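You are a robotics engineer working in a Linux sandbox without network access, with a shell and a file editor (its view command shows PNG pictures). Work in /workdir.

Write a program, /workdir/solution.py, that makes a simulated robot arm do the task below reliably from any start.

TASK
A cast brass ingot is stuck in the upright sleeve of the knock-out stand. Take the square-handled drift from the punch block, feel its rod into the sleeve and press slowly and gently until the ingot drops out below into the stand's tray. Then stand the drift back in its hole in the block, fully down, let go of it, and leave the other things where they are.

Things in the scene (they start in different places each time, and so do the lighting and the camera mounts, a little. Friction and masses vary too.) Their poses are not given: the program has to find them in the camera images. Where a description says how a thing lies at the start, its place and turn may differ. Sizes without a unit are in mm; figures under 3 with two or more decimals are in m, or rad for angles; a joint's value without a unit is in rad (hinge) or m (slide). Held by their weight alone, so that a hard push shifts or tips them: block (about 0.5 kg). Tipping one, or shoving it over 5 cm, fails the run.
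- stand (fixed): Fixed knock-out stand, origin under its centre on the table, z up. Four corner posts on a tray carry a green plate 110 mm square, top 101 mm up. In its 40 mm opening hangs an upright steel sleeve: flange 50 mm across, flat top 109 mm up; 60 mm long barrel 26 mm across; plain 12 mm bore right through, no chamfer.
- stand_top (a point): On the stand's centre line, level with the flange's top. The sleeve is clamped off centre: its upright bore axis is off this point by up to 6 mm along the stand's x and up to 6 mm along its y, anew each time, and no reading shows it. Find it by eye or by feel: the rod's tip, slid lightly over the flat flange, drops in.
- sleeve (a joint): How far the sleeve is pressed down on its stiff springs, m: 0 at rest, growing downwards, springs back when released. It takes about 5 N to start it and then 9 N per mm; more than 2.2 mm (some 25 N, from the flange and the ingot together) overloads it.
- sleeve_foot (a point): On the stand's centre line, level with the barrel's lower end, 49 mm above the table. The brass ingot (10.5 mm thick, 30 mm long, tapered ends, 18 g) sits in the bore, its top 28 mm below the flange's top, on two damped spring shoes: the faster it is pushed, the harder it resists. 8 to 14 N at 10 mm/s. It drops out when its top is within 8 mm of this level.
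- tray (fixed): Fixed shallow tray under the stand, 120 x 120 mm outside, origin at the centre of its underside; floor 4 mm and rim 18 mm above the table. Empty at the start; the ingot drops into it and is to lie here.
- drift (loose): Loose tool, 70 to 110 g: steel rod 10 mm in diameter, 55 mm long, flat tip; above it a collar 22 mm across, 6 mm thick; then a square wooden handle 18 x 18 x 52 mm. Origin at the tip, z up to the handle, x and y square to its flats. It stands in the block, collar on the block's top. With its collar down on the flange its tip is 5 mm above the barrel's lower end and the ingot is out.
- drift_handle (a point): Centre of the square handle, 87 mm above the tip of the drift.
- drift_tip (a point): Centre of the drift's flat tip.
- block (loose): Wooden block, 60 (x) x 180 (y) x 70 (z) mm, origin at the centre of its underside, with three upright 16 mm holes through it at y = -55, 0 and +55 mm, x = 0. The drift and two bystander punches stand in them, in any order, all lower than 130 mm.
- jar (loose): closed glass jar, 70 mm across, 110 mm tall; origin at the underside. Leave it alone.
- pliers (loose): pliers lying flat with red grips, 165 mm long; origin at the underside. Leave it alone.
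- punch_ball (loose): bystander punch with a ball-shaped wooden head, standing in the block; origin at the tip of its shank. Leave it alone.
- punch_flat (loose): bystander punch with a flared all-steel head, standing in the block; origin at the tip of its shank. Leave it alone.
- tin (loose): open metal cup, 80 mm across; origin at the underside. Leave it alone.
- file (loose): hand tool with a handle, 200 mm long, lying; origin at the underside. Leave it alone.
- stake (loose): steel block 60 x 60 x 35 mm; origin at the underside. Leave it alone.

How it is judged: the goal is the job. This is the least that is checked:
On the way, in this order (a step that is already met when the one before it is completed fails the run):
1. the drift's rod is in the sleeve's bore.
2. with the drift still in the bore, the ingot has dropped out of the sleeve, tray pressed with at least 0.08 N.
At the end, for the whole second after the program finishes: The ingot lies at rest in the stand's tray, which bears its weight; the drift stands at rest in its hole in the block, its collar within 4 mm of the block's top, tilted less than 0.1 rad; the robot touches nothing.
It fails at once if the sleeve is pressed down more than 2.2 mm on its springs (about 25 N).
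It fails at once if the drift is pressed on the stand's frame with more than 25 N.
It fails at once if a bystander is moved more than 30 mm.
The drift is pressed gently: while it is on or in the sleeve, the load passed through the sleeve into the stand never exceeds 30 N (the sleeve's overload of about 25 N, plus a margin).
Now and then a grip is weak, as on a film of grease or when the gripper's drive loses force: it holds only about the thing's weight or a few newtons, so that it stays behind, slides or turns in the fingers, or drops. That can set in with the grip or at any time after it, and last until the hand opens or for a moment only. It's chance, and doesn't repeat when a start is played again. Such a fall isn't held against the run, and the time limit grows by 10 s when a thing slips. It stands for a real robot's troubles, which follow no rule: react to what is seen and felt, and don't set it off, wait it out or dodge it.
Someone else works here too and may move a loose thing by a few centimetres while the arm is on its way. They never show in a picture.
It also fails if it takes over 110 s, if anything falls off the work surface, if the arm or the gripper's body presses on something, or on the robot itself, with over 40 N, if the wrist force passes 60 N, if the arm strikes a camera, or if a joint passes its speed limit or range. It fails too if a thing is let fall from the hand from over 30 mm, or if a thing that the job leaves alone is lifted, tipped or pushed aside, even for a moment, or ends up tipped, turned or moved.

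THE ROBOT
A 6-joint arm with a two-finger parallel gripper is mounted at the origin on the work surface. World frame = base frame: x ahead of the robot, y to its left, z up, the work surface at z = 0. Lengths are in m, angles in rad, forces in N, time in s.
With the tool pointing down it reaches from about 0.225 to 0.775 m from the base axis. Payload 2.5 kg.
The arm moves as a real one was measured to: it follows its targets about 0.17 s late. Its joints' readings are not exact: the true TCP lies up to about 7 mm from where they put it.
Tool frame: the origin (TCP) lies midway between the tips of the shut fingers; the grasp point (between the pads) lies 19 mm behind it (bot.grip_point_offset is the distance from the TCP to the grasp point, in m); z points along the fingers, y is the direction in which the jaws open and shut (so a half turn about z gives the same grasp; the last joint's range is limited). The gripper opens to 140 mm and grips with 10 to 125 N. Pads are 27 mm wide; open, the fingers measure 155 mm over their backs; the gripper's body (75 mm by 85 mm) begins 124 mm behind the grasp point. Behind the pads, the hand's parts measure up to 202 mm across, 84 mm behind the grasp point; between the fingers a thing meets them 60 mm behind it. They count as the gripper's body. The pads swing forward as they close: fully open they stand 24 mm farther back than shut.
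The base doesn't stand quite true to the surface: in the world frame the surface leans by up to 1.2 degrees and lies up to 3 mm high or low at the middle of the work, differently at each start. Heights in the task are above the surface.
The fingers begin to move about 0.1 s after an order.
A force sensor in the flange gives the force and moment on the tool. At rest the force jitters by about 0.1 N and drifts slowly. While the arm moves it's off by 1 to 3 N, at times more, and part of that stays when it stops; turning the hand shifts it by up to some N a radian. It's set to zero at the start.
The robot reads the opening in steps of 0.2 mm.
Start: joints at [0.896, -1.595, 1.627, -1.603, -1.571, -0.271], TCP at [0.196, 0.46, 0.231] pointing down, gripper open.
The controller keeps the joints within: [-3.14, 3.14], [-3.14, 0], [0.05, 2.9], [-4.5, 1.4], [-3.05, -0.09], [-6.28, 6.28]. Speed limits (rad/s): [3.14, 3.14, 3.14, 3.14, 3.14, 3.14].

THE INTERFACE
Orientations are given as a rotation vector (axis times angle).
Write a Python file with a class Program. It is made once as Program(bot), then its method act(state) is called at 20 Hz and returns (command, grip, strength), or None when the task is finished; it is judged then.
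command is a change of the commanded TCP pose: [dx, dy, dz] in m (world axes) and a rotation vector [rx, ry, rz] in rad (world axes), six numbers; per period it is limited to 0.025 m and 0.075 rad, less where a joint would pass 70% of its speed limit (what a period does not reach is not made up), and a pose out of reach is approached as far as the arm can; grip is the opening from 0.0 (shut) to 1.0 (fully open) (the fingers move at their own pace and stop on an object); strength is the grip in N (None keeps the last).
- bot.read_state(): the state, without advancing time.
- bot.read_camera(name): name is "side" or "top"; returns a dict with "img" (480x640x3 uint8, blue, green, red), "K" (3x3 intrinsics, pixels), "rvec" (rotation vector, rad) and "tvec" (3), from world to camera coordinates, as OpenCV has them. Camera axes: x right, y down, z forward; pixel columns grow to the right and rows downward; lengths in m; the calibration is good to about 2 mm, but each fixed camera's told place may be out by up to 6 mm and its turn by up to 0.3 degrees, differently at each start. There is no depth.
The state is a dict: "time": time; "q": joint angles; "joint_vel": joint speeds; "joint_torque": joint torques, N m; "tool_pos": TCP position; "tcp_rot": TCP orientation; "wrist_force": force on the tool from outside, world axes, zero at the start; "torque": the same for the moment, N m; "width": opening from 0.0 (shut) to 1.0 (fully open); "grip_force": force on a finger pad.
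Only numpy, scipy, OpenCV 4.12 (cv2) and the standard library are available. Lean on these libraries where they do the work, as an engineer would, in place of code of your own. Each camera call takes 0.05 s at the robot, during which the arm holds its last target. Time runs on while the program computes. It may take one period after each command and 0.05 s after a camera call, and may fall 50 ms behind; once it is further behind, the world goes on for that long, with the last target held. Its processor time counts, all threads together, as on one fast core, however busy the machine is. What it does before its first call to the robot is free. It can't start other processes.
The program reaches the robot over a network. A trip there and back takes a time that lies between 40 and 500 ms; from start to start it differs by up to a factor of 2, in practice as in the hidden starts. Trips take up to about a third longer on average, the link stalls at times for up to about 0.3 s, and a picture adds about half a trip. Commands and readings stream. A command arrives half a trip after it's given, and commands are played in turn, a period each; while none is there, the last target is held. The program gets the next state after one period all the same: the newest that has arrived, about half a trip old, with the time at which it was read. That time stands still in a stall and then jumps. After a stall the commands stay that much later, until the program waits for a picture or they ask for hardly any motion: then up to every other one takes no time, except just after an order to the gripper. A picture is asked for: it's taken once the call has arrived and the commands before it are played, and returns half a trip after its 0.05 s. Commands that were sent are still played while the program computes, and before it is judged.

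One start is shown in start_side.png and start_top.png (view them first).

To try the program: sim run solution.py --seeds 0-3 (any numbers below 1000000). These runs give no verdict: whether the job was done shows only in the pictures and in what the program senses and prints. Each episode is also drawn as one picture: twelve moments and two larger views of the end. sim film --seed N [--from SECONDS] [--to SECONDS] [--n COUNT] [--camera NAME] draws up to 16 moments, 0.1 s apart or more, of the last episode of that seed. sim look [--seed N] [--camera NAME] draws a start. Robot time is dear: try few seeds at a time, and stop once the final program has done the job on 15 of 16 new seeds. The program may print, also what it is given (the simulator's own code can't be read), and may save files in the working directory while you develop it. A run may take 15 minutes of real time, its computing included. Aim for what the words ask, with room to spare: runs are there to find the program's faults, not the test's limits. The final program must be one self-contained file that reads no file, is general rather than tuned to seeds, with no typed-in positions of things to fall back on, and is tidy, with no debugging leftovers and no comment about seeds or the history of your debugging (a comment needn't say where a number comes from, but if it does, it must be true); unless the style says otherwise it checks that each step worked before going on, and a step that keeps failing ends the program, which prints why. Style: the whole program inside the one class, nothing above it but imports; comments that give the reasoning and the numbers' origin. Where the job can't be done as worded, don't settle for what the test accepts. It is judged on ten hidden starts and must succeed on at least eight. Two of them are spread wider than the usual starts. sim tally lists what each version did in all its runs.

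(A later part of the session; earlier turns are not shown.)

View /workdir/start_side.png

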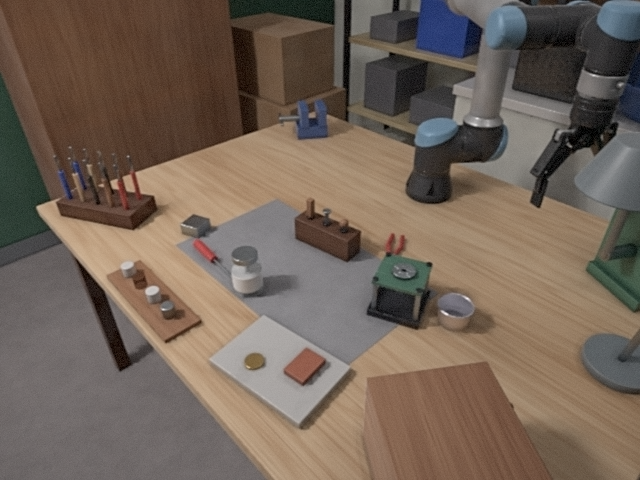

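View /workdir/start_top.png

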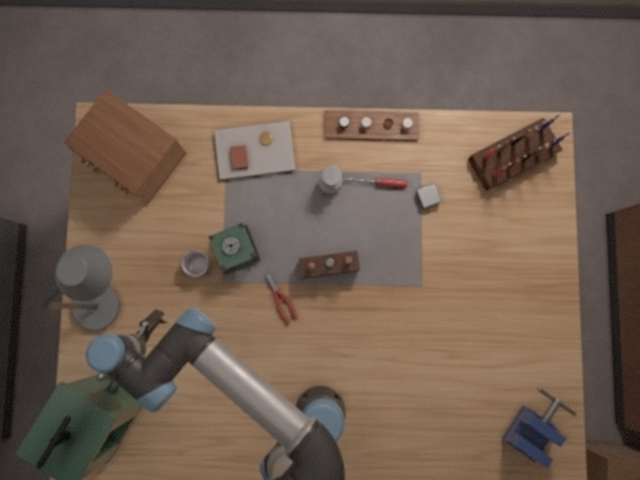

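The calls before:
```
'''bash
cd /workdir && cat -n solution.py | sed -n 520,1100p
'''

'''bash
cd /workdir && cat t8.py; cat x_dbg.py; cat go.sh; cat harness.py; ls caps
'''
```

```text
   520	        for tip in self.viewpoints(point, self.carry_height(), (0.015, 0.07)):
   521	            yield from self.move(*self.holding_at(tip))
   522	            side = self.corrected(self.look("side"), fix)
   523	            seen = self.find_drift(side)
   524	            if seen is not None:
   525	                return (side, *seen)
   526	        raise self.Failed("the drift cannot be seen in the fingers")
   527	
   528	    def inspect(self, point):
   529	        """Take the drift as it now sits in the fingers. A lean under 1.5 degrees is the measurement's own."""
   530	        side, self.hang, lean = yield from self.show_drift(point, self.fix["side"])
   531	        self.lean = lean if abs(lean) > np.radians(1.5) else 0.0
   532	        return side
   533	
   534	    def approach(self, tip):
   535	        """Bring the upright drift over a point, then down to it, ready to feel."""
   536	        yield from self.move(*self.holding_at(self.over(tip, self.tip(commanded=True)[2])), settle=False)
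   537	        yield from self.move_tip(tip, speed=0.12)
   538	        yield from self.tare()
   539	
   540	    # ------------------------------------------------------------------ motion and touch
   541	
   542	    @staticmethod
   543	    def pointing_down(yaw):
   544	        return Rotation.from_euler("xz", [np.pi, yaw])
   545	
   546	    @staticmethod
   547	    def over(point, height):
   548	        return np.array([point[0], point[1], height])
   549	
   550	    def tick(self, shift=(0.0, 0.0, 0.0), turn=(0.0, 0.0, 0.0)):
   551	        """One period. Every command passes here, so a lost drift is noticed at once."""
   552	        self.pos = self.pos + shift
   553	        self.rot = Rotation.from_rotvec(turn) * self.rot
   554	        yield np.r_[shift, turn]
   555	        if self.where == "hand":
   556	            if self.gap() < 0.010:
   557	                raise self.Dropped
   558	            if self.grip_is_weak() and not self.faltered:
   559	                self.say("the grip falters (%.0f N)" % self.state["grip_force"])
   560	                self.faltered, self.strength = True, 125.0   # squeeze with all there is
   561	
   562	    def wait(self, seconds):
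   563	        for _ in range(round(seconds / self.DT)):
   564	            yield from self.tick()
   565	
   566	    def move(self, pos, rot=None, speed=0.39, settle=True):
   567	        """A straight move with a half-cosine profile that peaks at speed.
   568	
   569	        It keeps below the controller's 1.5 rad/s for the hand and 2.2 rad/s for a joint, so that no
   570	        command is cut short, and below 1 m/s^2, so as not to shake the drift.
   571	        """
   572	        shift = pos - self.pos
   573	        turn = np.zeros(3) if rot is None else (rot * self.rot.inv()).as_rotvec()
   574	        length, angle = np.linalg.norm(shift), np.linalg.norm(turn)
   575	        seconds = np.pi / 2 * max(length / speed, angle / 1.4, (angle + length / 0.35) / 2.0, np.sqrt(2 * length))
   576	        for part in np.diff(0.5 - 0.5 * np.cos(np.linspace(0, np.pi, int(seconds / self.DT) + 2))):
   577	            yield from self.tick(shift * part, turn * part)
   578	        if settle:
   579	            for _ in range(40):
   580	                off = (Rotation.from_rotvec(self.state["tcp_rot"]) * self.rot.inv()).magnitude()
   581	                if np.linalg.norm(self.state["tool_pos"] - self.pos) < 0.0004 and off < 0.004:
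   582	                    return
   583	                yield from self.tick()
   584	            if np.linalg.norm(self.state["tool_pos"] - self.pos) > 0.003:
   585	                raise self.Failed("the arm does not reach its target")
   586	
   587	    def move_tip(self, tip, speed):
   588	        yield from self.move(tip - self.rot.apply(self.hang), speed=speed)
   589	
   590	    def tare(self):
   591	        """The sensor's offset changes with every move and turn, so it is taken anew before each touch."""
   592	        yield from self.wait(0.3)
   593	        self.zero = np.mean(self.forces[-6:], axis=0)
   594	
   595	    def force(self):
   596	        return np.mean(self.forces[-2:], axis=0) - self.zero
   597	
   598	    def lower(self, floor, lead, limit):
   599	        """Lower the tip to floor; True if it meets more than limit on the way.
   600	
   601	        The command is never more than lead below the last reported height. Readings are old and the
   602	        link may stall, but that bounds the force all the same, since the arm was measured to yield
   603	        1 mm to 15 N. With about 0.45 s from command to reading, the lead also sets the pace.
   604	        """
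   605	        for _ in range(400):
   606	            force = self.force()
   607	            if force[2] > limit:
   608	                return True
   609	            if self.tip()[2] < floor + lead / 2:
   610	                return False
   611	            down = max(floor, self.tip()[2] - lead) - self.tip(commanded=True)[2]
   612	            # A side load above the noise is the wall of a hole: give way at 0.15 mm/s per N.
   613	            size = np.hypot(*force[:2])
   614	            aside = 0.00015 * self.DT * force[:2] * max(size - 0.8, 0.0) / max(size, 0.8)
   615	            yield from self.tick(np.r_[aside, np.clip(down, -lead / 0.4 * self.DT, 0.0)])
   616	        raise self.Failed("the arm does not follow its commands")
   617	
   618	    def close_fingers(self):
   619	        """Slowly and softly first, so that the handle turns square to the pads and the block stays put."""
   620	        self.strength = 15.0
   621	        for opening in np.linspace(0.030, 0.012, 13):
   622	            self.opening = opening
   623	            yield from self.tick()
   624	        self.opening = 0.0
   625	        yield from self.wait(0.1)
   626	        self.strength = self.GRIP
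   627	        for _ in range(24):
   628	            yield from self.tick()
   629	            if not self.grip_is_weak():
   630	                break
   631	        yield from self.wait(0.15)
   632	
   633	    def open_fingers(self):
   634	        self.opening = self.OPENING
   635	        for _ in range(60):
   636	            yield from self.tick()
   637	            if self.gap() > self.OPENING - 0.004:
   638	                return
   639	        raise self.Failed("the fingers do not open")
   640	
   641	    # ------------------------------------------------------------------ camera geometry
   642	
   643	    def look(self, name):
   644	        shot = self.bot.read_camera(name)
   645	        rot = cv2.Rodrigues(np.asarray(shot["rvec"], float))[0]
   646	        return {"name": name, "img": np.float32(shot["img"]), "K": np.asarray(shot["K"], float),
   647	                "R": rot, "C": -rot.T @ np.ravel(shot["tvec"])}
   648	
   649	    def corrected(self, cam, fix=None):
   650	        """The camera shifted into the arm's own coordinates; near one spot a shift covers all errors."""
   651	        return dict(cam, C=cam["C"] + (self.fix[cam["name"]] if fix is None else fix))
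   652	
   653	    @staticmethod
   654	    def project(cam, points):
   655	        q = (np.asarray(points) - cam["C"]) @ cam["R"].T @ cam["K"].T
   656	        return q[..., :2] / q[..., 2:]
   657	
   658	    @staticmethod
   659	    def on_plane(cam, pixel, height):
   660	        ray = cam["R"].T @ np.linalg.solve(cam["K"], [pixel[0], pixel[1], 1.0])
   661	        return cam["C"] + ray * (height - cam["C"][2]) / ray[2]
   662	
   663	    def triangulate(self, side, top, pixels, nominal):
   664	        """The point on the side camera's ray (the better corrected one) nearest the top camera's ray."""
   665	        def miss(height):
   666	            return np.sum((self.project(top, self.on_plane(side, pixels[0], height)) - pixels[1]) ** 2)
   667	        height = optimize.minimize_scalar(miss, bounds=(nominal - 0.02, nominal + 0.02), method="bounded").x
   668	        return self.on_plane(side, pixels[0], height)
   669	
   670	    @staticmethod
   671	    def sample(img, pixels):
   672	        grid = np.float32(pixels).reshape(-1, pixels.shape[-2], 2)
   673	        values = cv2.remap(img, grid, None, cv2.INTER_LINEAR, borderMode=cv2.BORDER_REPLICATE)
   674	        return values.reshape(pixels.shape[:-1] + img.shape[2:])
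   675	
   676	    def plan_view(self, cam, centre, half, step):
   677	        """The picture resampled on a level plane, and the point under each of its cells."""
   678	        x, y = (centre[k] + np.arange(-half[k], half[k] + step / 2, step) for k in (0, 1))
   679	        points = np.stack(np.meshgrid(x, y, [centre[2]], indexing="ij"), -1)[:, :, 0]
   680	        return self.sample(cam["img"], self.project(cam, points)), points
   681	
   682	    # ------------------------------------------------------------------ fitting outlines
   683	
   684	    @staticmethod
   685	    def box(x, y, z):
   686	        return np.array(list(itertools.product(x, y, z)))
   687	
   688	    @staticmethod
   689	    def lathe(*profile):
   690	        a = np.linspace(0, 2 * np.pi, 20, endpoint=False)
   691	        return np.vstack([np.c_[r * np.cos(a), r * np.sin(a), np.full(20, z)] for r, z in profile])
   692	
   693	    def hull(self, cam, solid):
   694	        return cv2.convexHull(np.float32(self.project(cam, solid)))[:, 0]
   695	
   696	    def outline(self, cam, solids, hiders, step):
   697	        """Pixels along the joint silhouette of convex solids, clear of the hiders, and outward normals."""
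   698	        hulls = [self.hull(cam, solid) for solid in solids + hiders]
   699	        points, normals = [], []
   700	        for i, hull in enumerate(hulls[:len(solids)]):
   701	            sides = np.roll(hull, -1, 0) - hull
   702	            lengths = np.linalg.norm(sides, axis=1)
   703	            run = np.r_[0, np.cumsum(lengths)]
   704	            s = np.arange(step / 2, run[-1], step)
   705	            k = np.searchsorted(run, s) - 1
   706	            along = sides[k] / lengths[k, None]
   707	            p = hull[k] + along * (s - run[k])[:, None]
   708	            n = np.c_[along[:, 1], -along[:, 0]]
   709	            n *= np.sign(((p - hull.mean(0)) * n).sum(1))[:, None]
   710	            others = hulls[:i] + hulls[i + 1:]
   711	            keep = [all(cv2.pointPolygonTest(o, (x, y), True) < -1.0 for o in others) for x, y in p.tolist()]
   712	            points.append(p[keep])
   713	            normals.append(n[keep])
   714	        return np.vstack(points), np.vstack(normals)
   715	
   716	    @staticmethod
   717	    def tones(img):
   718	        """Log brightness and two colour ratios: steps in these depend little on the lighting."""
   719	        b, g, r = cv2.split(cv2.GaussianBlur(img, (0, 0), 0.6))
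   720	        light = (b + g + r) / 3 + 15
   721	        return cv2.merge([np.log(light), 2 * (r - g) / light, 2 * (g - b) / light])
   722	
   723	    def contrast(self, tones, pixels, normals):
   724	        step = self.sample(tones, pixels + 1.3 * normals) - self.sample(tones, pixels - 1.3 * normals)
   725	        return np.sqrt(np.einsum("...k,...k", step, step))
   726	
   727	    def scan(self, tones, points, normals, reach, weights=None):
   728	        """The whole-pixel shift that lays most of an outline on edges, and its score."""
   729	        shifts = np.mgrid[-reach:reach + 1, -reach:reach + 1].reshape(2, -1).T
   730	        score = np.average(np.minimum(self.contrast(tones, shifts[:, None] + points, normals), 0.3), 1, weights)
   731	        return shifts[score.argmax()], score.max()
   732	
   733	    def edges(self, cam, points, normals, reach):
   734	        """Distance along each normal to the strongest edge, to a fraction of a pixel, and its weight."""
   735	        s = np.arange(-reach - 1, reach + 1.01, 0.25)
   736	        profile = self.sample(cam["img"], points[:, None] + s[:, None] * normals[:, None])
   737	        profile = ndimage.gaussian_filter1d(profile, 1.5, axis=0)
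   738	        step, s = profile[:, 8:] - profile[:, :-8], s[4:-4]
   739	        grey = step.mean(-1, keepdims=True)
   740	        # Colour counts threefold: wood against a shadow differs in little else.
   741	        strength = np.linalg.norm(grey + 3 * (step - grey), axis=-1)
   742	        weight = np.minimum(2 * strength.max(1) / (profile.mean((1, 2)) + 15), 1.0)
   743	        strength *= abs(s - s[strength.argmax(1), None]) < 1.3
   744	        crest = np.clip(strength - 0.6 * strength.max(1, keepdims=True), 0, None) + 1e-9
   745	        return (crest * s).sum(1) / crest.sum(1), weight
   746	
   747	    def snap(self, cam, points, normals, slopes, weights=1.0, reaches=(2.0, 1.5, 1.2)):
   748	        """Lay an outline on the edges: the change of its parameters, and which of its points fit.
   749	
   750	        slopes tell how each point moves in the picture with each parameter. A free margin all
   751	        round takes up the way blur makes dark things look thinner.
   752	        """
   753	        jac = np.c_[np.einsum("ni,nim->nm", normals, slopes), np.ones(len(points))]
   754	        x = np.zeros(jac.shape[1])
   755	        prior = np.r_[np.full(len(x) - 1, 1e-3), 1.0]
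   756	        for reach in reaches:
   757	            distance, clarity = self.edges(cam, points + slopes @ x[:-1], normals, reach)
   758	            weight = weights * clarity
   759	            distance += jac[:, :-1] @ x[:-1]
   760	            a, b = np.vstack([weight[:, None] * jac, np.diag(prior)]), np.r_[weight * distance, 0 * prior]
   761	            x = optimize.least_squares(lambda v: a @ v - b, x, lambda v: a.copy(), loss="cauchy",
   762	                                       f_scale=0.3, x_scale="jac", max_nfev=10).x
   763	        return x[:-1], (abs(jac @ x - distance) < 0.7) & (clarity > 0.3)
   764	
   765	    # ------------------------------------------------------------------ finding things
   766	
   767	    def find_bore(self, cam, centre, half):
   768	        """The dark dot in the grey disc (50 mm) on the green plate (110 mm)."""
   769	        img, points = self.plan_view(cam, centre, half, 0.002)
   770	        green = (img[..., 1] - np.maximum(img[..., 0], img[..., 2])) / (img.mean(-1) + 10)
   771	        r = np.hypot(*np.mgrid[-23:24, -23:24]) * 0.002
   772	        disc, ring = r < 0.021, (r > 0.031) & (r < 0.046)
   773	        score = cv2.filter2D(np.clip(green / 0.15, 0, 1), -1, ring / ring.sum() - disc / disc.sum())
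   774	        if score.max() < 0.35:
   775	            raise self.Failed("the %s camera does not show the stand" % cam["name"])
   776	        flange = points[np.unravel_index(score.argmax(), score.shape)]
   777	        img, points = self.plan_view(cam, flange, (0.025, 0.025), 0.0005)
   778	        light = img.mean(-1)
   779	        dots = cv2.GaussianBlur(np.minimum(light, np.median(light)), (0, 0), 6)
   780	        inner = np.linalg.norm(points - flange, axis=-1) < 0.013
< truncated lines 262-311 >
...etween, 12, (-0.07, 0.0, 0.07))
   831	            in_top, from_top = self.fit_block(top, in_side - between, 4)
   832	            if from_side > 0.5 and from_top > 0.6 and abs(in_side[3] - in_top[3]) < 0.06:
   833	                trials.append((from_side + from_top, in_side, in_top))
   834	                if from_side + from_top > 1.7:
   835	                    break
   836	        if not trials:
   837	            raise self.Failed("the cameras do not show the block")
   838	        return max(trials, key=lambda trial: trial[0])[1:]
   839	
   840	    def block_body(self, pose):
   841	        corners = self.box((-0.03, 0.03), (-0.09, 0.09), (-self.BLOCK_TOP, 0.0))
   842	        return Rotation.from_euler("z", pose[3]).apply(corners) + pose[:3]
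   843	
   844	    def block_outline(self, cam, pose, step):
   845	        """The rims of the faces turned to the camera, with weights; from above, the sides are mere slivers."""
   846	        heads = [self.lathe((0.012, 0.0), (0.012, 0.045)) + self.hole(pose, i) for i in range(3)]
   847	        corners = self.block_body(pose).reshape(2, 2, 2, 3)
   848	        centre, faces = corners.mean((0, 1, 2)), []
   849	        for axis, end in itertools.product((0, 1, 2) if cam["name"] == "side" else (2,), (0, 1)):
   850	            face = corners.take(end, axis).reshape(4, 3)
   851	            outward, towards = face.mean(0) - centre, cam["C"] - face.mean(0)
   852	            if outward @ towards > 0.1 * np.linalg.norm(outward) * np.linalg.norm(towards):
   853	                faces.append(face)
   854	        rims = [self.outline(cam, [face], heads, step) for face in faces]
   855	        points, normals = (np.vstack(part) for part in zip(*rims))
   856	        # Edges between two faces come up twice, and are faint in flat light or blurred by a glint.
   857	        silhouette = self.hull(cam, np.vstack(faces))
   858	        outer = np.array([cv2.pointPolygonTest(silhouette, point, True) < 0.1 for point in points.tolist()])
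   859	        return points, normals, np.where(outer, 1.0, 0.25)
   860	
   861	    def fit_block(self, cam, pose, reach, turns=(0.0,)):
   862	        """Fit x, y and yaw to the block's edges; also the share of them that the picture bears out."""
   863	        tones, trials = self.tones(cam["img"]), []
   864	        for turn in turns:
   865	            points, normals, weights = self.block_outline(cam, pose + [0, 0, 0, turn], 3.0)
   866	            trials.append(self.scan(tones, points, normals, reach, weights) + (turn,))
   867	        shift, _, turn = max(trials, key=lambda trial: trial[1])
   868	        pose = np.r_[self.on_plane(cam, self.project(cam, pose[:3]) + shift, pose[2]), pose[3] + turn]
   869	        for _ in range(2):
   870	            points, normals, weights = self.block_outline(cam, pose, 1.0)
   871	            if cam["name"] == "top":
   872	                # Beside the near edges run those of the slivers; the far ones are unambiguous.
   873	                far = ((points - self.project(cam, cam["C"] - self.UP)) * normals).sum(1) > 0
   874	                points, normals, weights = points[far], normals[far], weights[far]
   875	            # How each outline point moves with x, y and yaw: an affine map fitted to the corners.
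   876	            corners = self.project(cam, self.block_body(pose))
   877	            moved = [self.project(cam, self.block_body(pose + 1e-3 * np.eye(4)[k])) for k in (0, 1, 3)]
   878	            motion = (np.stack(moved, -1) - corners[..., None]).reshape(8, 6) / 1e-3
   879	            affine = np.linalg.lstsq(np.c_[corners, np.ones(8)], motion, rcond=None)[0]
   880	            slopes = (np.c_[points, np.ones(len(points))] @ affine).reshape(-1, 2, 3)
   881	            (dx, dy, dyaw), fits = self.snap(cam, points, normals, slopes, weights)
   882	            pose = pose + [dx, dy, 0.0, dyaw]
   883	        return pose, fits[weights == 1.0].mean()
   884	
   885	    def warmth(self, cam, point):
   886	        """Red less blue over brightness around a point: about 0.5 on the handles' wood, 0.1 on steel."""
   887	        b, g, r = self.sample(cam["img"], self.project(cam, point + self.lathe((0.004, 0.0)))).mean(0)
   888	        return 3 * (r - b) / (b + g + r), (b + g + r) / 3
   889	
   890	    def handle_stands(self, top, seat, block):
   891	        """Whether wood lighter than the block's shows above seat."""
   892	        warmth, light = self.warmth(top, seat + 0.052 * self.UP)
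   893	        wood = np.median([self.warmth(top, self.hole(block, i))[1] for i in (-0.45, 0.5, 1.5, 2.45)])
   894	        return warmth > 0.28 and light > 1.15 * wood
   895	
   896	    def find_slots(self, side, in_side, top, in_top):
   897	        """The drift's hole and the ball punch's.
   898	
   899	        From above only the steel head stands out. For the other two, both orders are drawn as the
   900	        side camera would see them, and the one whose wood lies on the redder pixels is taken.
   901	        """
   902	        steel = int(np.argmin([self.warmth(top, self.hole(in_top, i) + self.STEEL_HEAD * self.UP)[0]
   903	                               for i in range(3)]))
   904	        other, wood = 1, 2
   905	        collar = (self.lathe((0.011, 0.0), (0.011, 0.006)), other)
   906	        sphere = [(0.012 * np.cos(a), self.BALL_CENTRE + 0.012 * np.sin(a)) for a in np.linspace(-1.4, 1.4, 7)]
   907	        flat = [collar, (self.lathe((0.006, 0.0), (0.006, 0.036)), other),
   908	                (self.lathe((0.012, 0.036), (0.012, self.STEEL_HEAD)), other)]
   909	        ball = [collar, (self.lathe((0.006, 0.0), (0.006, 0.02)), other), (self.lathe(*sphere), wood)]
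   910	        drift = [collar, (self.lathe((0.009, 0.006), (0.009, 0.058)), wood)]
   911	        far_first = sorted(range(3), key=lambda i: -np.linalg.norm(self.hole(in_side, i) - side["C"]))
   912	        origin, zoom, size = self.project(side, in_side[:3]) - 60, 3, 360
   913	        slots, drawings = [i for i in range(3) if i != steel], []
   914	        for slot in slots:
   915	            parts = [(self.block_body(in_side), other)]
   916	            for i in far_first:
   917	                shape = flat if i == steel else drift if i == slot else ball
   918	                parts += [(solid + self.hole(in_side, i), label) for solid, label in shape]
   919	            drawing = np.zeros((size, size), np.uint8)
   920	            for solid, label in parts:
   921	                cv2.fillConvexPoly(drawing, np.int32(np.round((self.hull(side, solid) - origin) * zoom)), label)
   922	            drawings.append(drawing)
   923	        img = self.sample(side["img"], origin + np.dstack(np.meshgrid(np.arange(size), np.arange(size))) / zoom)
   924	        redness = img[..., 2] - img[..., 0]
   925	        votes = [redness[(drawings[k] == wood) & (drawings[1 - k] == other)].mean() for k in (0, 1)]
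   926	        return slots if votes[0] > votes[1] else slots[::-1]
   927	
   928	    def find_fallen(self, top):
   929	        """The handle's centre and the yaw from tip to handle of the drift lying on the table."""
   930	        height = (self.block[2] - self.BLOCK_TOP + self.bore[2] - self.FLANGE_TOP) / 2 + 0.010
   931	        solids = [self.box((-0.026, 0.026), (-0.009, 0.009), (-0.009, 0.009)),
   932	                  self.box((-0.032, -0.026), (-0.010, 0.010), (-0.010, 0.010)),
   933	                  self.box((-0.087, -0.032), (-0.005, 0.005), (-0.003, 0.003))]
   934	        novel = self.tones(top["img"]) - self.backdrop["top"]
   935	
   936	        def best_match(centre, yaws, reach):
   937	            matches = []
   938	            for yaw in yaws:
   939	                placed = [Rotation.from_euler("z", yaw).apply(solid) + centre for solid in solids]
   940	                shift, score = self.scan(novel, *self.outline(top, placed, [], 2.0), reach)
   941	                matches.append((score, self.on_plane(top, self.project(top, centre) + shift, height), yaw))
   942	            return max(matches, key=lambda match: match[0])
   943	
   944	        # Spots of the handle's size that are redder than in the first picture, reddest first.
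   945	        img, points = self.plan_view(dict(top, img=novel), (0.54, 0.0, height), (0.22, 0.45), 0.003)
   946	        spots = cv2.GaussianBlur(img[..., 1], (0, 0), 3) - cv2.GaussianBlur(img[..., 1], (0, 0), 9)
   947	        # Strong changes over 40 mm wide are the arm, now or then.
   948	        arm = ndimage.binary_opening(np.linalg.norm(img, axis=-1) > 0.45, np.ones((13, 13)), border_value=1)
   949	        spots[ndimage.binary_dilation(arm, iterations=12)] = -np.inf
   950	        for _ in range(4):
   951	            centre = points[np.unravel_index(spots.argmax(), spots.shape)]
   952	            spots[np.linalg.norm(points - centre, axis=-1) < 0.05] = -np.inf
   953	            _, centre, yaw = best_match(centre, np.radians(np.arange(0, 360, 10)), 3)
   954	            score, centre, yaw = best_match(centre, yaw + np.radians(np.arange(-6, 7, 2)), 2)
   955	            if score > 0.17 and 0.35 < self.warmth(top, centre)[0] < 0.65:
   956	                return np.r_[centre, yaw]
   957	        raise self.Failed("the drift has fallen and cannot be seen lying on the table")
   958	
   959	    def pads(self, low, high, margin=0.0):
   960	        """The two fingertips, 26 x 6 mm in the pictures, from low to high above their ends."""
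   961	        half = self.gap() / 2
   962	        back = 0.024 * (self.gap() / self.FULL_OPENING) ** 2   # they swing back 24 mm when fully open
   963	        boxes = [self.box((-0.013 - margin, 0.013 + margin), (s * (half - margin), s * (half + 0.006 + margin)),
   964	                          (-low - back, -high - back)) for s in (-1, 1)]
   965	        return [self.rot.apply(corners) + self.pos for corners in boxes]
   966	
   967	    def fix_by_fingers(self, side):
   968	        """The side camera's correction that puts the open fingers where the arm has them; None if unsure."""
   969	        points, normals = self.outline(side, self.pads(0.0, 0.04), self.pads(0.028, 0.07, 0.004), 0.7)
   970	        shift, _ = self.scan(self.tones(side["img"]), points, normals, 10)
   971	        fine, fits = self.snap(side, points + shift, normals, np.tile(np.eye(2), (len(points), 1, 1)))
   972	        if fits.mean() < 0.75:
   973	            return None
   974	        distance = (self.pos - side["C"]) @ side["R"][2]
   975	        return -side["R"].T @ np.r_[shift + fine, 0.0] * distance / side["K"][0, 0]
   976	
   977	    def fix_by_cap(self, top):
   978	        """The top camera's correction from the round blue cap, which lies on the tool's axis."""
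   979	        cap = self.pos - self.rot.apply([0.0, 0.0, self.CAP_HEIGHT])
   980	        img, points = self.plan_view(top, cap, (0.07, 0.07), 0.001)
   981	        blue = (img[..., 0] - img[..., 2]) / (img.mean(-1) + 10) > 0.15
   982	        labels, count = ndimage.label(ndimage.binary_fill_holes(blue))
   983	        patch = labels == np.median(labels[55:86, 55:86])
   984	        if not count or not 30 < np.sqrt(patch.sum() / np.pi) < 42:   # its radius is 36 mm
   985	            raise self.Failed("the top camera does not show the wrist's cap")
   986	        return cap - points[patch].mean(0)
   987	
   988	    def drift_outline(self, side, hang, lean, step):
   989	        frame = self.rot * Rotation.from_euler("y", lean)
   990	        tip = self.pos + self.rot.apply(hang)
   991	        rod, collar, handle = (frame.apply(self.lathe((r, -low), (r, -high))) + tip for r, low, high in (
   992	            (0.005, 0.0, self.ROD), (0.011, self.ROD, self.ROD + 0.006), (0.010, self.ROD + 0.006, 0.113)))
   993	        return self.outline(side, [rod, collar], [handle] + self.pads(0.0, 0.06), step)
   994	
   995	    def pad_plane(self, side, hang):
   996	        """The pixel of a point in the hand, and the pixels per metre along the tool's x and z there."""
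   997	        steps = np.array([[0, 0, 0], [1e-3, 0, 0], [0, 0, 1e-3]])
   998	        pixels = self.project(side, self.pos + self.rot.apply(hang + steps))
   999	        return pixels[0], (pixels[1:] - pixels[0]).T / 1e-3
  1000	
  1001	    def find_drift(self, side):
  1002	        """The tip's place and the rod's lean in the plane of the pads, or None if no rod is seen.
  1003	
  1004	        The drift can slide up to its collar or down to the handle's end, and swing about the pads.
  1005	        The rod is a stripe that was not in the first picture; where it comes out from under the dark
  1006	        collar tells how low it hangs.
  1007	        """
  1008	        novel = self.tones(side["img"]) - self.backdrop["side"]
  1009	        pivot = np.array([0.0, 0.0, -0.015])
  1010	        u, v = np.meshgrid(np.arange(-24, 25) * 1e-3, np.arange(8, 135) * 1e-3)   # 1 mm cells
  1011	        trials = []
  1012	        for lean in self.lean + np.radians(np.r_[-30:-6:2, -6:6:1, 6:31:2]):
  1013	            cells = pivot + np.dstack([u, 0 * u, v]) @ Rotation.from_euler("y", lean).as_matrix().T
  1014	            strip = self.sample(novel, self.project(side, self.pos + cells @ self.rot.as_matrix().T))
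  1015	            middle, cells = strip[:, 10:-10], cells[:, 10:-10]
  1016	            stripe = np.minimum(np.linalg.norm(middle - strip[:, :-20], axis=-1),
  1017	                                np.linalg.norm(middle - strip[:, 20:], axis=-1))
  1018	            stripe = cv2.blur(np.minimum(stripe / 0.2, 1.0), (5, 39))
  1019	            light = cv2.blur(middle[..., 0], (5, 5))
  1020	            rows = np.arange(10, len(cells) - 45)
  1021	            collar = np.tanh((light[rows + 3] - light[rows - 3]) / 0.8)
  1022	            # Seen from 35 degrees above, the collar's near rim hides 7 mm of the rod's 55.
  1023	            tips = cells[rows] + 0.048 * np.array([np.sin(lean), 0.0, np.cos(lean)])
  1024	            score = (stripe[rows + 24] + collar - 0.3 * abs(lean - self.lean)
  1025	                     - 2.0 * np.linalg.norm(tips - self.hang, axis=-1))
  1026	            best = np.unravel_index(score.argmax(), score.shape)
  1027	            trials.append((score[best], tips[best], lean))
  1028	        score, hang, lean = max(trials, key=lambda trial: trial[0])
  1029	        coarse = hang
  1030	        for _ in range(3):
  1031	            points, normals = self.drift_outline(side, hang, lean, 0.7)
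  1032	            tip, scale = self.pad_plane(side, hang)
  1033	            x, z = np.linalg.solve(scale, (points - tip).T)
  1034	            slopes = np.dstack([np.tile(scale, (len(points), 1, 1)), np.c_[z, -x] @ scale.T])
  1035	            (dx, dz, turn), fits = self.snap(side, points, normals, slopes, reaches=(1.2, 1.0))
  1036	            hang, lean = hang + [dx, 0.0, dz], lean + turn
  1037	        sure = score > 0.7 and fits.mean() > 0.85 and np.linalg.norm(hang - coarse) < 0.005
  1038	        return (hang, lean) if sure else None
```

```text
import pickle,numpy as np,cv2
from scipy import optimize
from solution import Program
np.set_printoptions(precision=1,suppress=True)
p=Program(None)
def rim(cam,c,span):
    far=np.arctan2(*(c-cam['C'])[1::-1])
    a=far+np.radians(np.linspace(-span,span,61));rays=np.c_[np.cos(a),np.sin(a),0*a];r=np.arange(.014,.0401,.0005)
    for _ in range(3):
        img=p.sample(cam['img'],p.project(cam,c+r[:,None]*rays[:,None]))
        g=img[...,1]-(img[...,0]+img[...,2])/2
        g=cv2.blur(g,(1,3))
        lo=np.median(g[:,r<.018]);hi=g[:,r>.033].mean(1,keepdims=True)
        R=r[-1]+.00025-.0005*np.clip((g-lo)/np.maximum(hi-lo,5),-.1,1.1).sum(1)
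        f=optimize.least_squares(lambda x:np.r_[rays[:,:2]@x[:2]+.025+x[2]-R,x[2]*1.]*1e3,np.zeros(3),loss='soft_l1',f_scale=.5)
        c=c+np.r_[f.x[:2],0]
    return c,f.x[2],f.fun.std()
D=[]
for s in list(range(19))+[101]:
    if s<16:
        d=pickle.load(open(f'caps/s{s}.pk','rb'));p.bot=type('B',(),{'read_camera':lambda _,n:d[n][0]})();side,top=p.look('side'),p.look('top')
    else: side,top=[dict(k['cam'],img=np.float32(k['cam']['img'])) for k in pickle.load(open(f'caps/last_{s}.pk','rb'))[1][:2]]
    bt=p.find_bore(top,(.5,0,.109),(.36,.62));bs=p.find_bore(side,bt,(.08,.08))
    v=(side['C']-bs)[:2];v/=np.linalg.norm(v);M=np.array([v,[-v[1],v[0]]])
    c,e,sd=rim(side,bs,100);c2,e2,sd2=rim(top,bt,177);c3,e3,sd3=rim(side,bs,177)
    D.append(np.r_[M@(c-bs)[:2],M@(c3-bs)[:2],M@(c2-bt)[:2]]*1e3)
    print(s,bs[:2]*1e3,D[-1],np.array([e,e3,e2])*1e3,np.array([sd,sd3,sd2]))
print(np.mean(D[:-1],0),np.std(D[:-1],0))

class Program(Program):
    def find_drift(s,side):
        r=Base.find_drift(s,side)
        print('   seen',r and (np.round(r[0]*1e3,1),round(np.degrees(r[1]),1)),'tip-bore',np.round((s.tip(True)-s.bore)*1e3));return r
    def feel_for_bore(s,side,fix):
        b=s.bore.copy();t=s.tip();print('   touch dz %.1f'%((t-b)[2]*1e3),'hop',np.round((s.on_plane(side,s.bore_pixels[0],t[2])-b)*1e3,1))
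        r=yield from Base.feel_for_bore(s,side,fix)
        print('   in at',np.round((s.tip()-s.bore)*1e3,1),r)
        return r
    def put_back(s):
        yield from s.wait(.1)
        raise s.Failed('debug end')
#!/bin/bash
# usage: go.sh [extra.py] seeds...
X=/dev/null; [[ $1 == *.py ]] && { X=$1; shift; }
one(){ s=$1; { cat solution.py; echo "TAG='$s'"; cat harness.py $X; } > dev/d$s.py; sim run dev/d$s.py --seeds $s > dev/o$s.txt 2>&1; }
mkdir -p dev; n=0
for s in "$@"; do one $s & n=$((n+1)); (( n%4==0 )) && wait; done; wait
for s in "$@"; do grep -v "^1 run" dev/o$s.txt; done

import pickle, traceback
Base = Program
class Program(Base):
    def __init__(s, bot):
        Base.__init__(s, bot); s.log=[]; s.pics=[]
    def look(s, name):
        c = Base.look(s, name)
        s.pics.append(dict(cam=dict(c,img=np.uint8(c['img'])),state=s.state,rot=s.rot,hang=s.hang,fix=dict(s.fix),where=s.where,block=None if s.block is None else s.block.copy(),bore=None if s.bore is None else s.bore.copy()))
        return c
    def act(s, st):
        try: r = Base.act(s, st)
        except Exception:
            print(traceback.format_exc()); r=None
        s.log.append((st, s.pos.copy()))
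        if r is None or len(s.log)%400==0: pickle.dump((s.log,s.pics),open('caps/last_%s.pk'%TAG,'wb'))
        return r
e1_0.pk
e1_1.pk
e2_0.pk
e2_1.pk
e2_2.pk
last.pk
last_0.pk
last_1.pk
last_10.pk
last_101.pk
last_11.pk
last_12.pk
last_13.pk
last_14.pk
last_15.pk
last_16.pk
last_17.pk
last_18.pk
last_2.pk
last_3.pk
last_4.pk
last_5.pk
last_6.pk
last_7.pk
last_8.pk
last_9.pk
last_a2.pk
last_a3.pk
last_a4.pk
last_a5.pk
last_b10.pk
last_b11.pk
last_b12.pk
last_b13.pk
last_b14.pk
last_b2.pk
last_b3.pk
last_b4.pk
last_b6.pk
last_b7.pk
last_b8.pk
last_b9.pk
last_f0.pk
last_f1.pk
last_f10.pk
last_f3.pk
last_f9.pk
last_g10.pk
s0.pk
s1.pk
s10.pk
s11.pk
s12.pk
s13.pk
s14.pk
s15.pk
s2.pk
s3.pk
s4.pk
s5.pk
s6.pk
s7.pk
s8.pk
s9.pk
```

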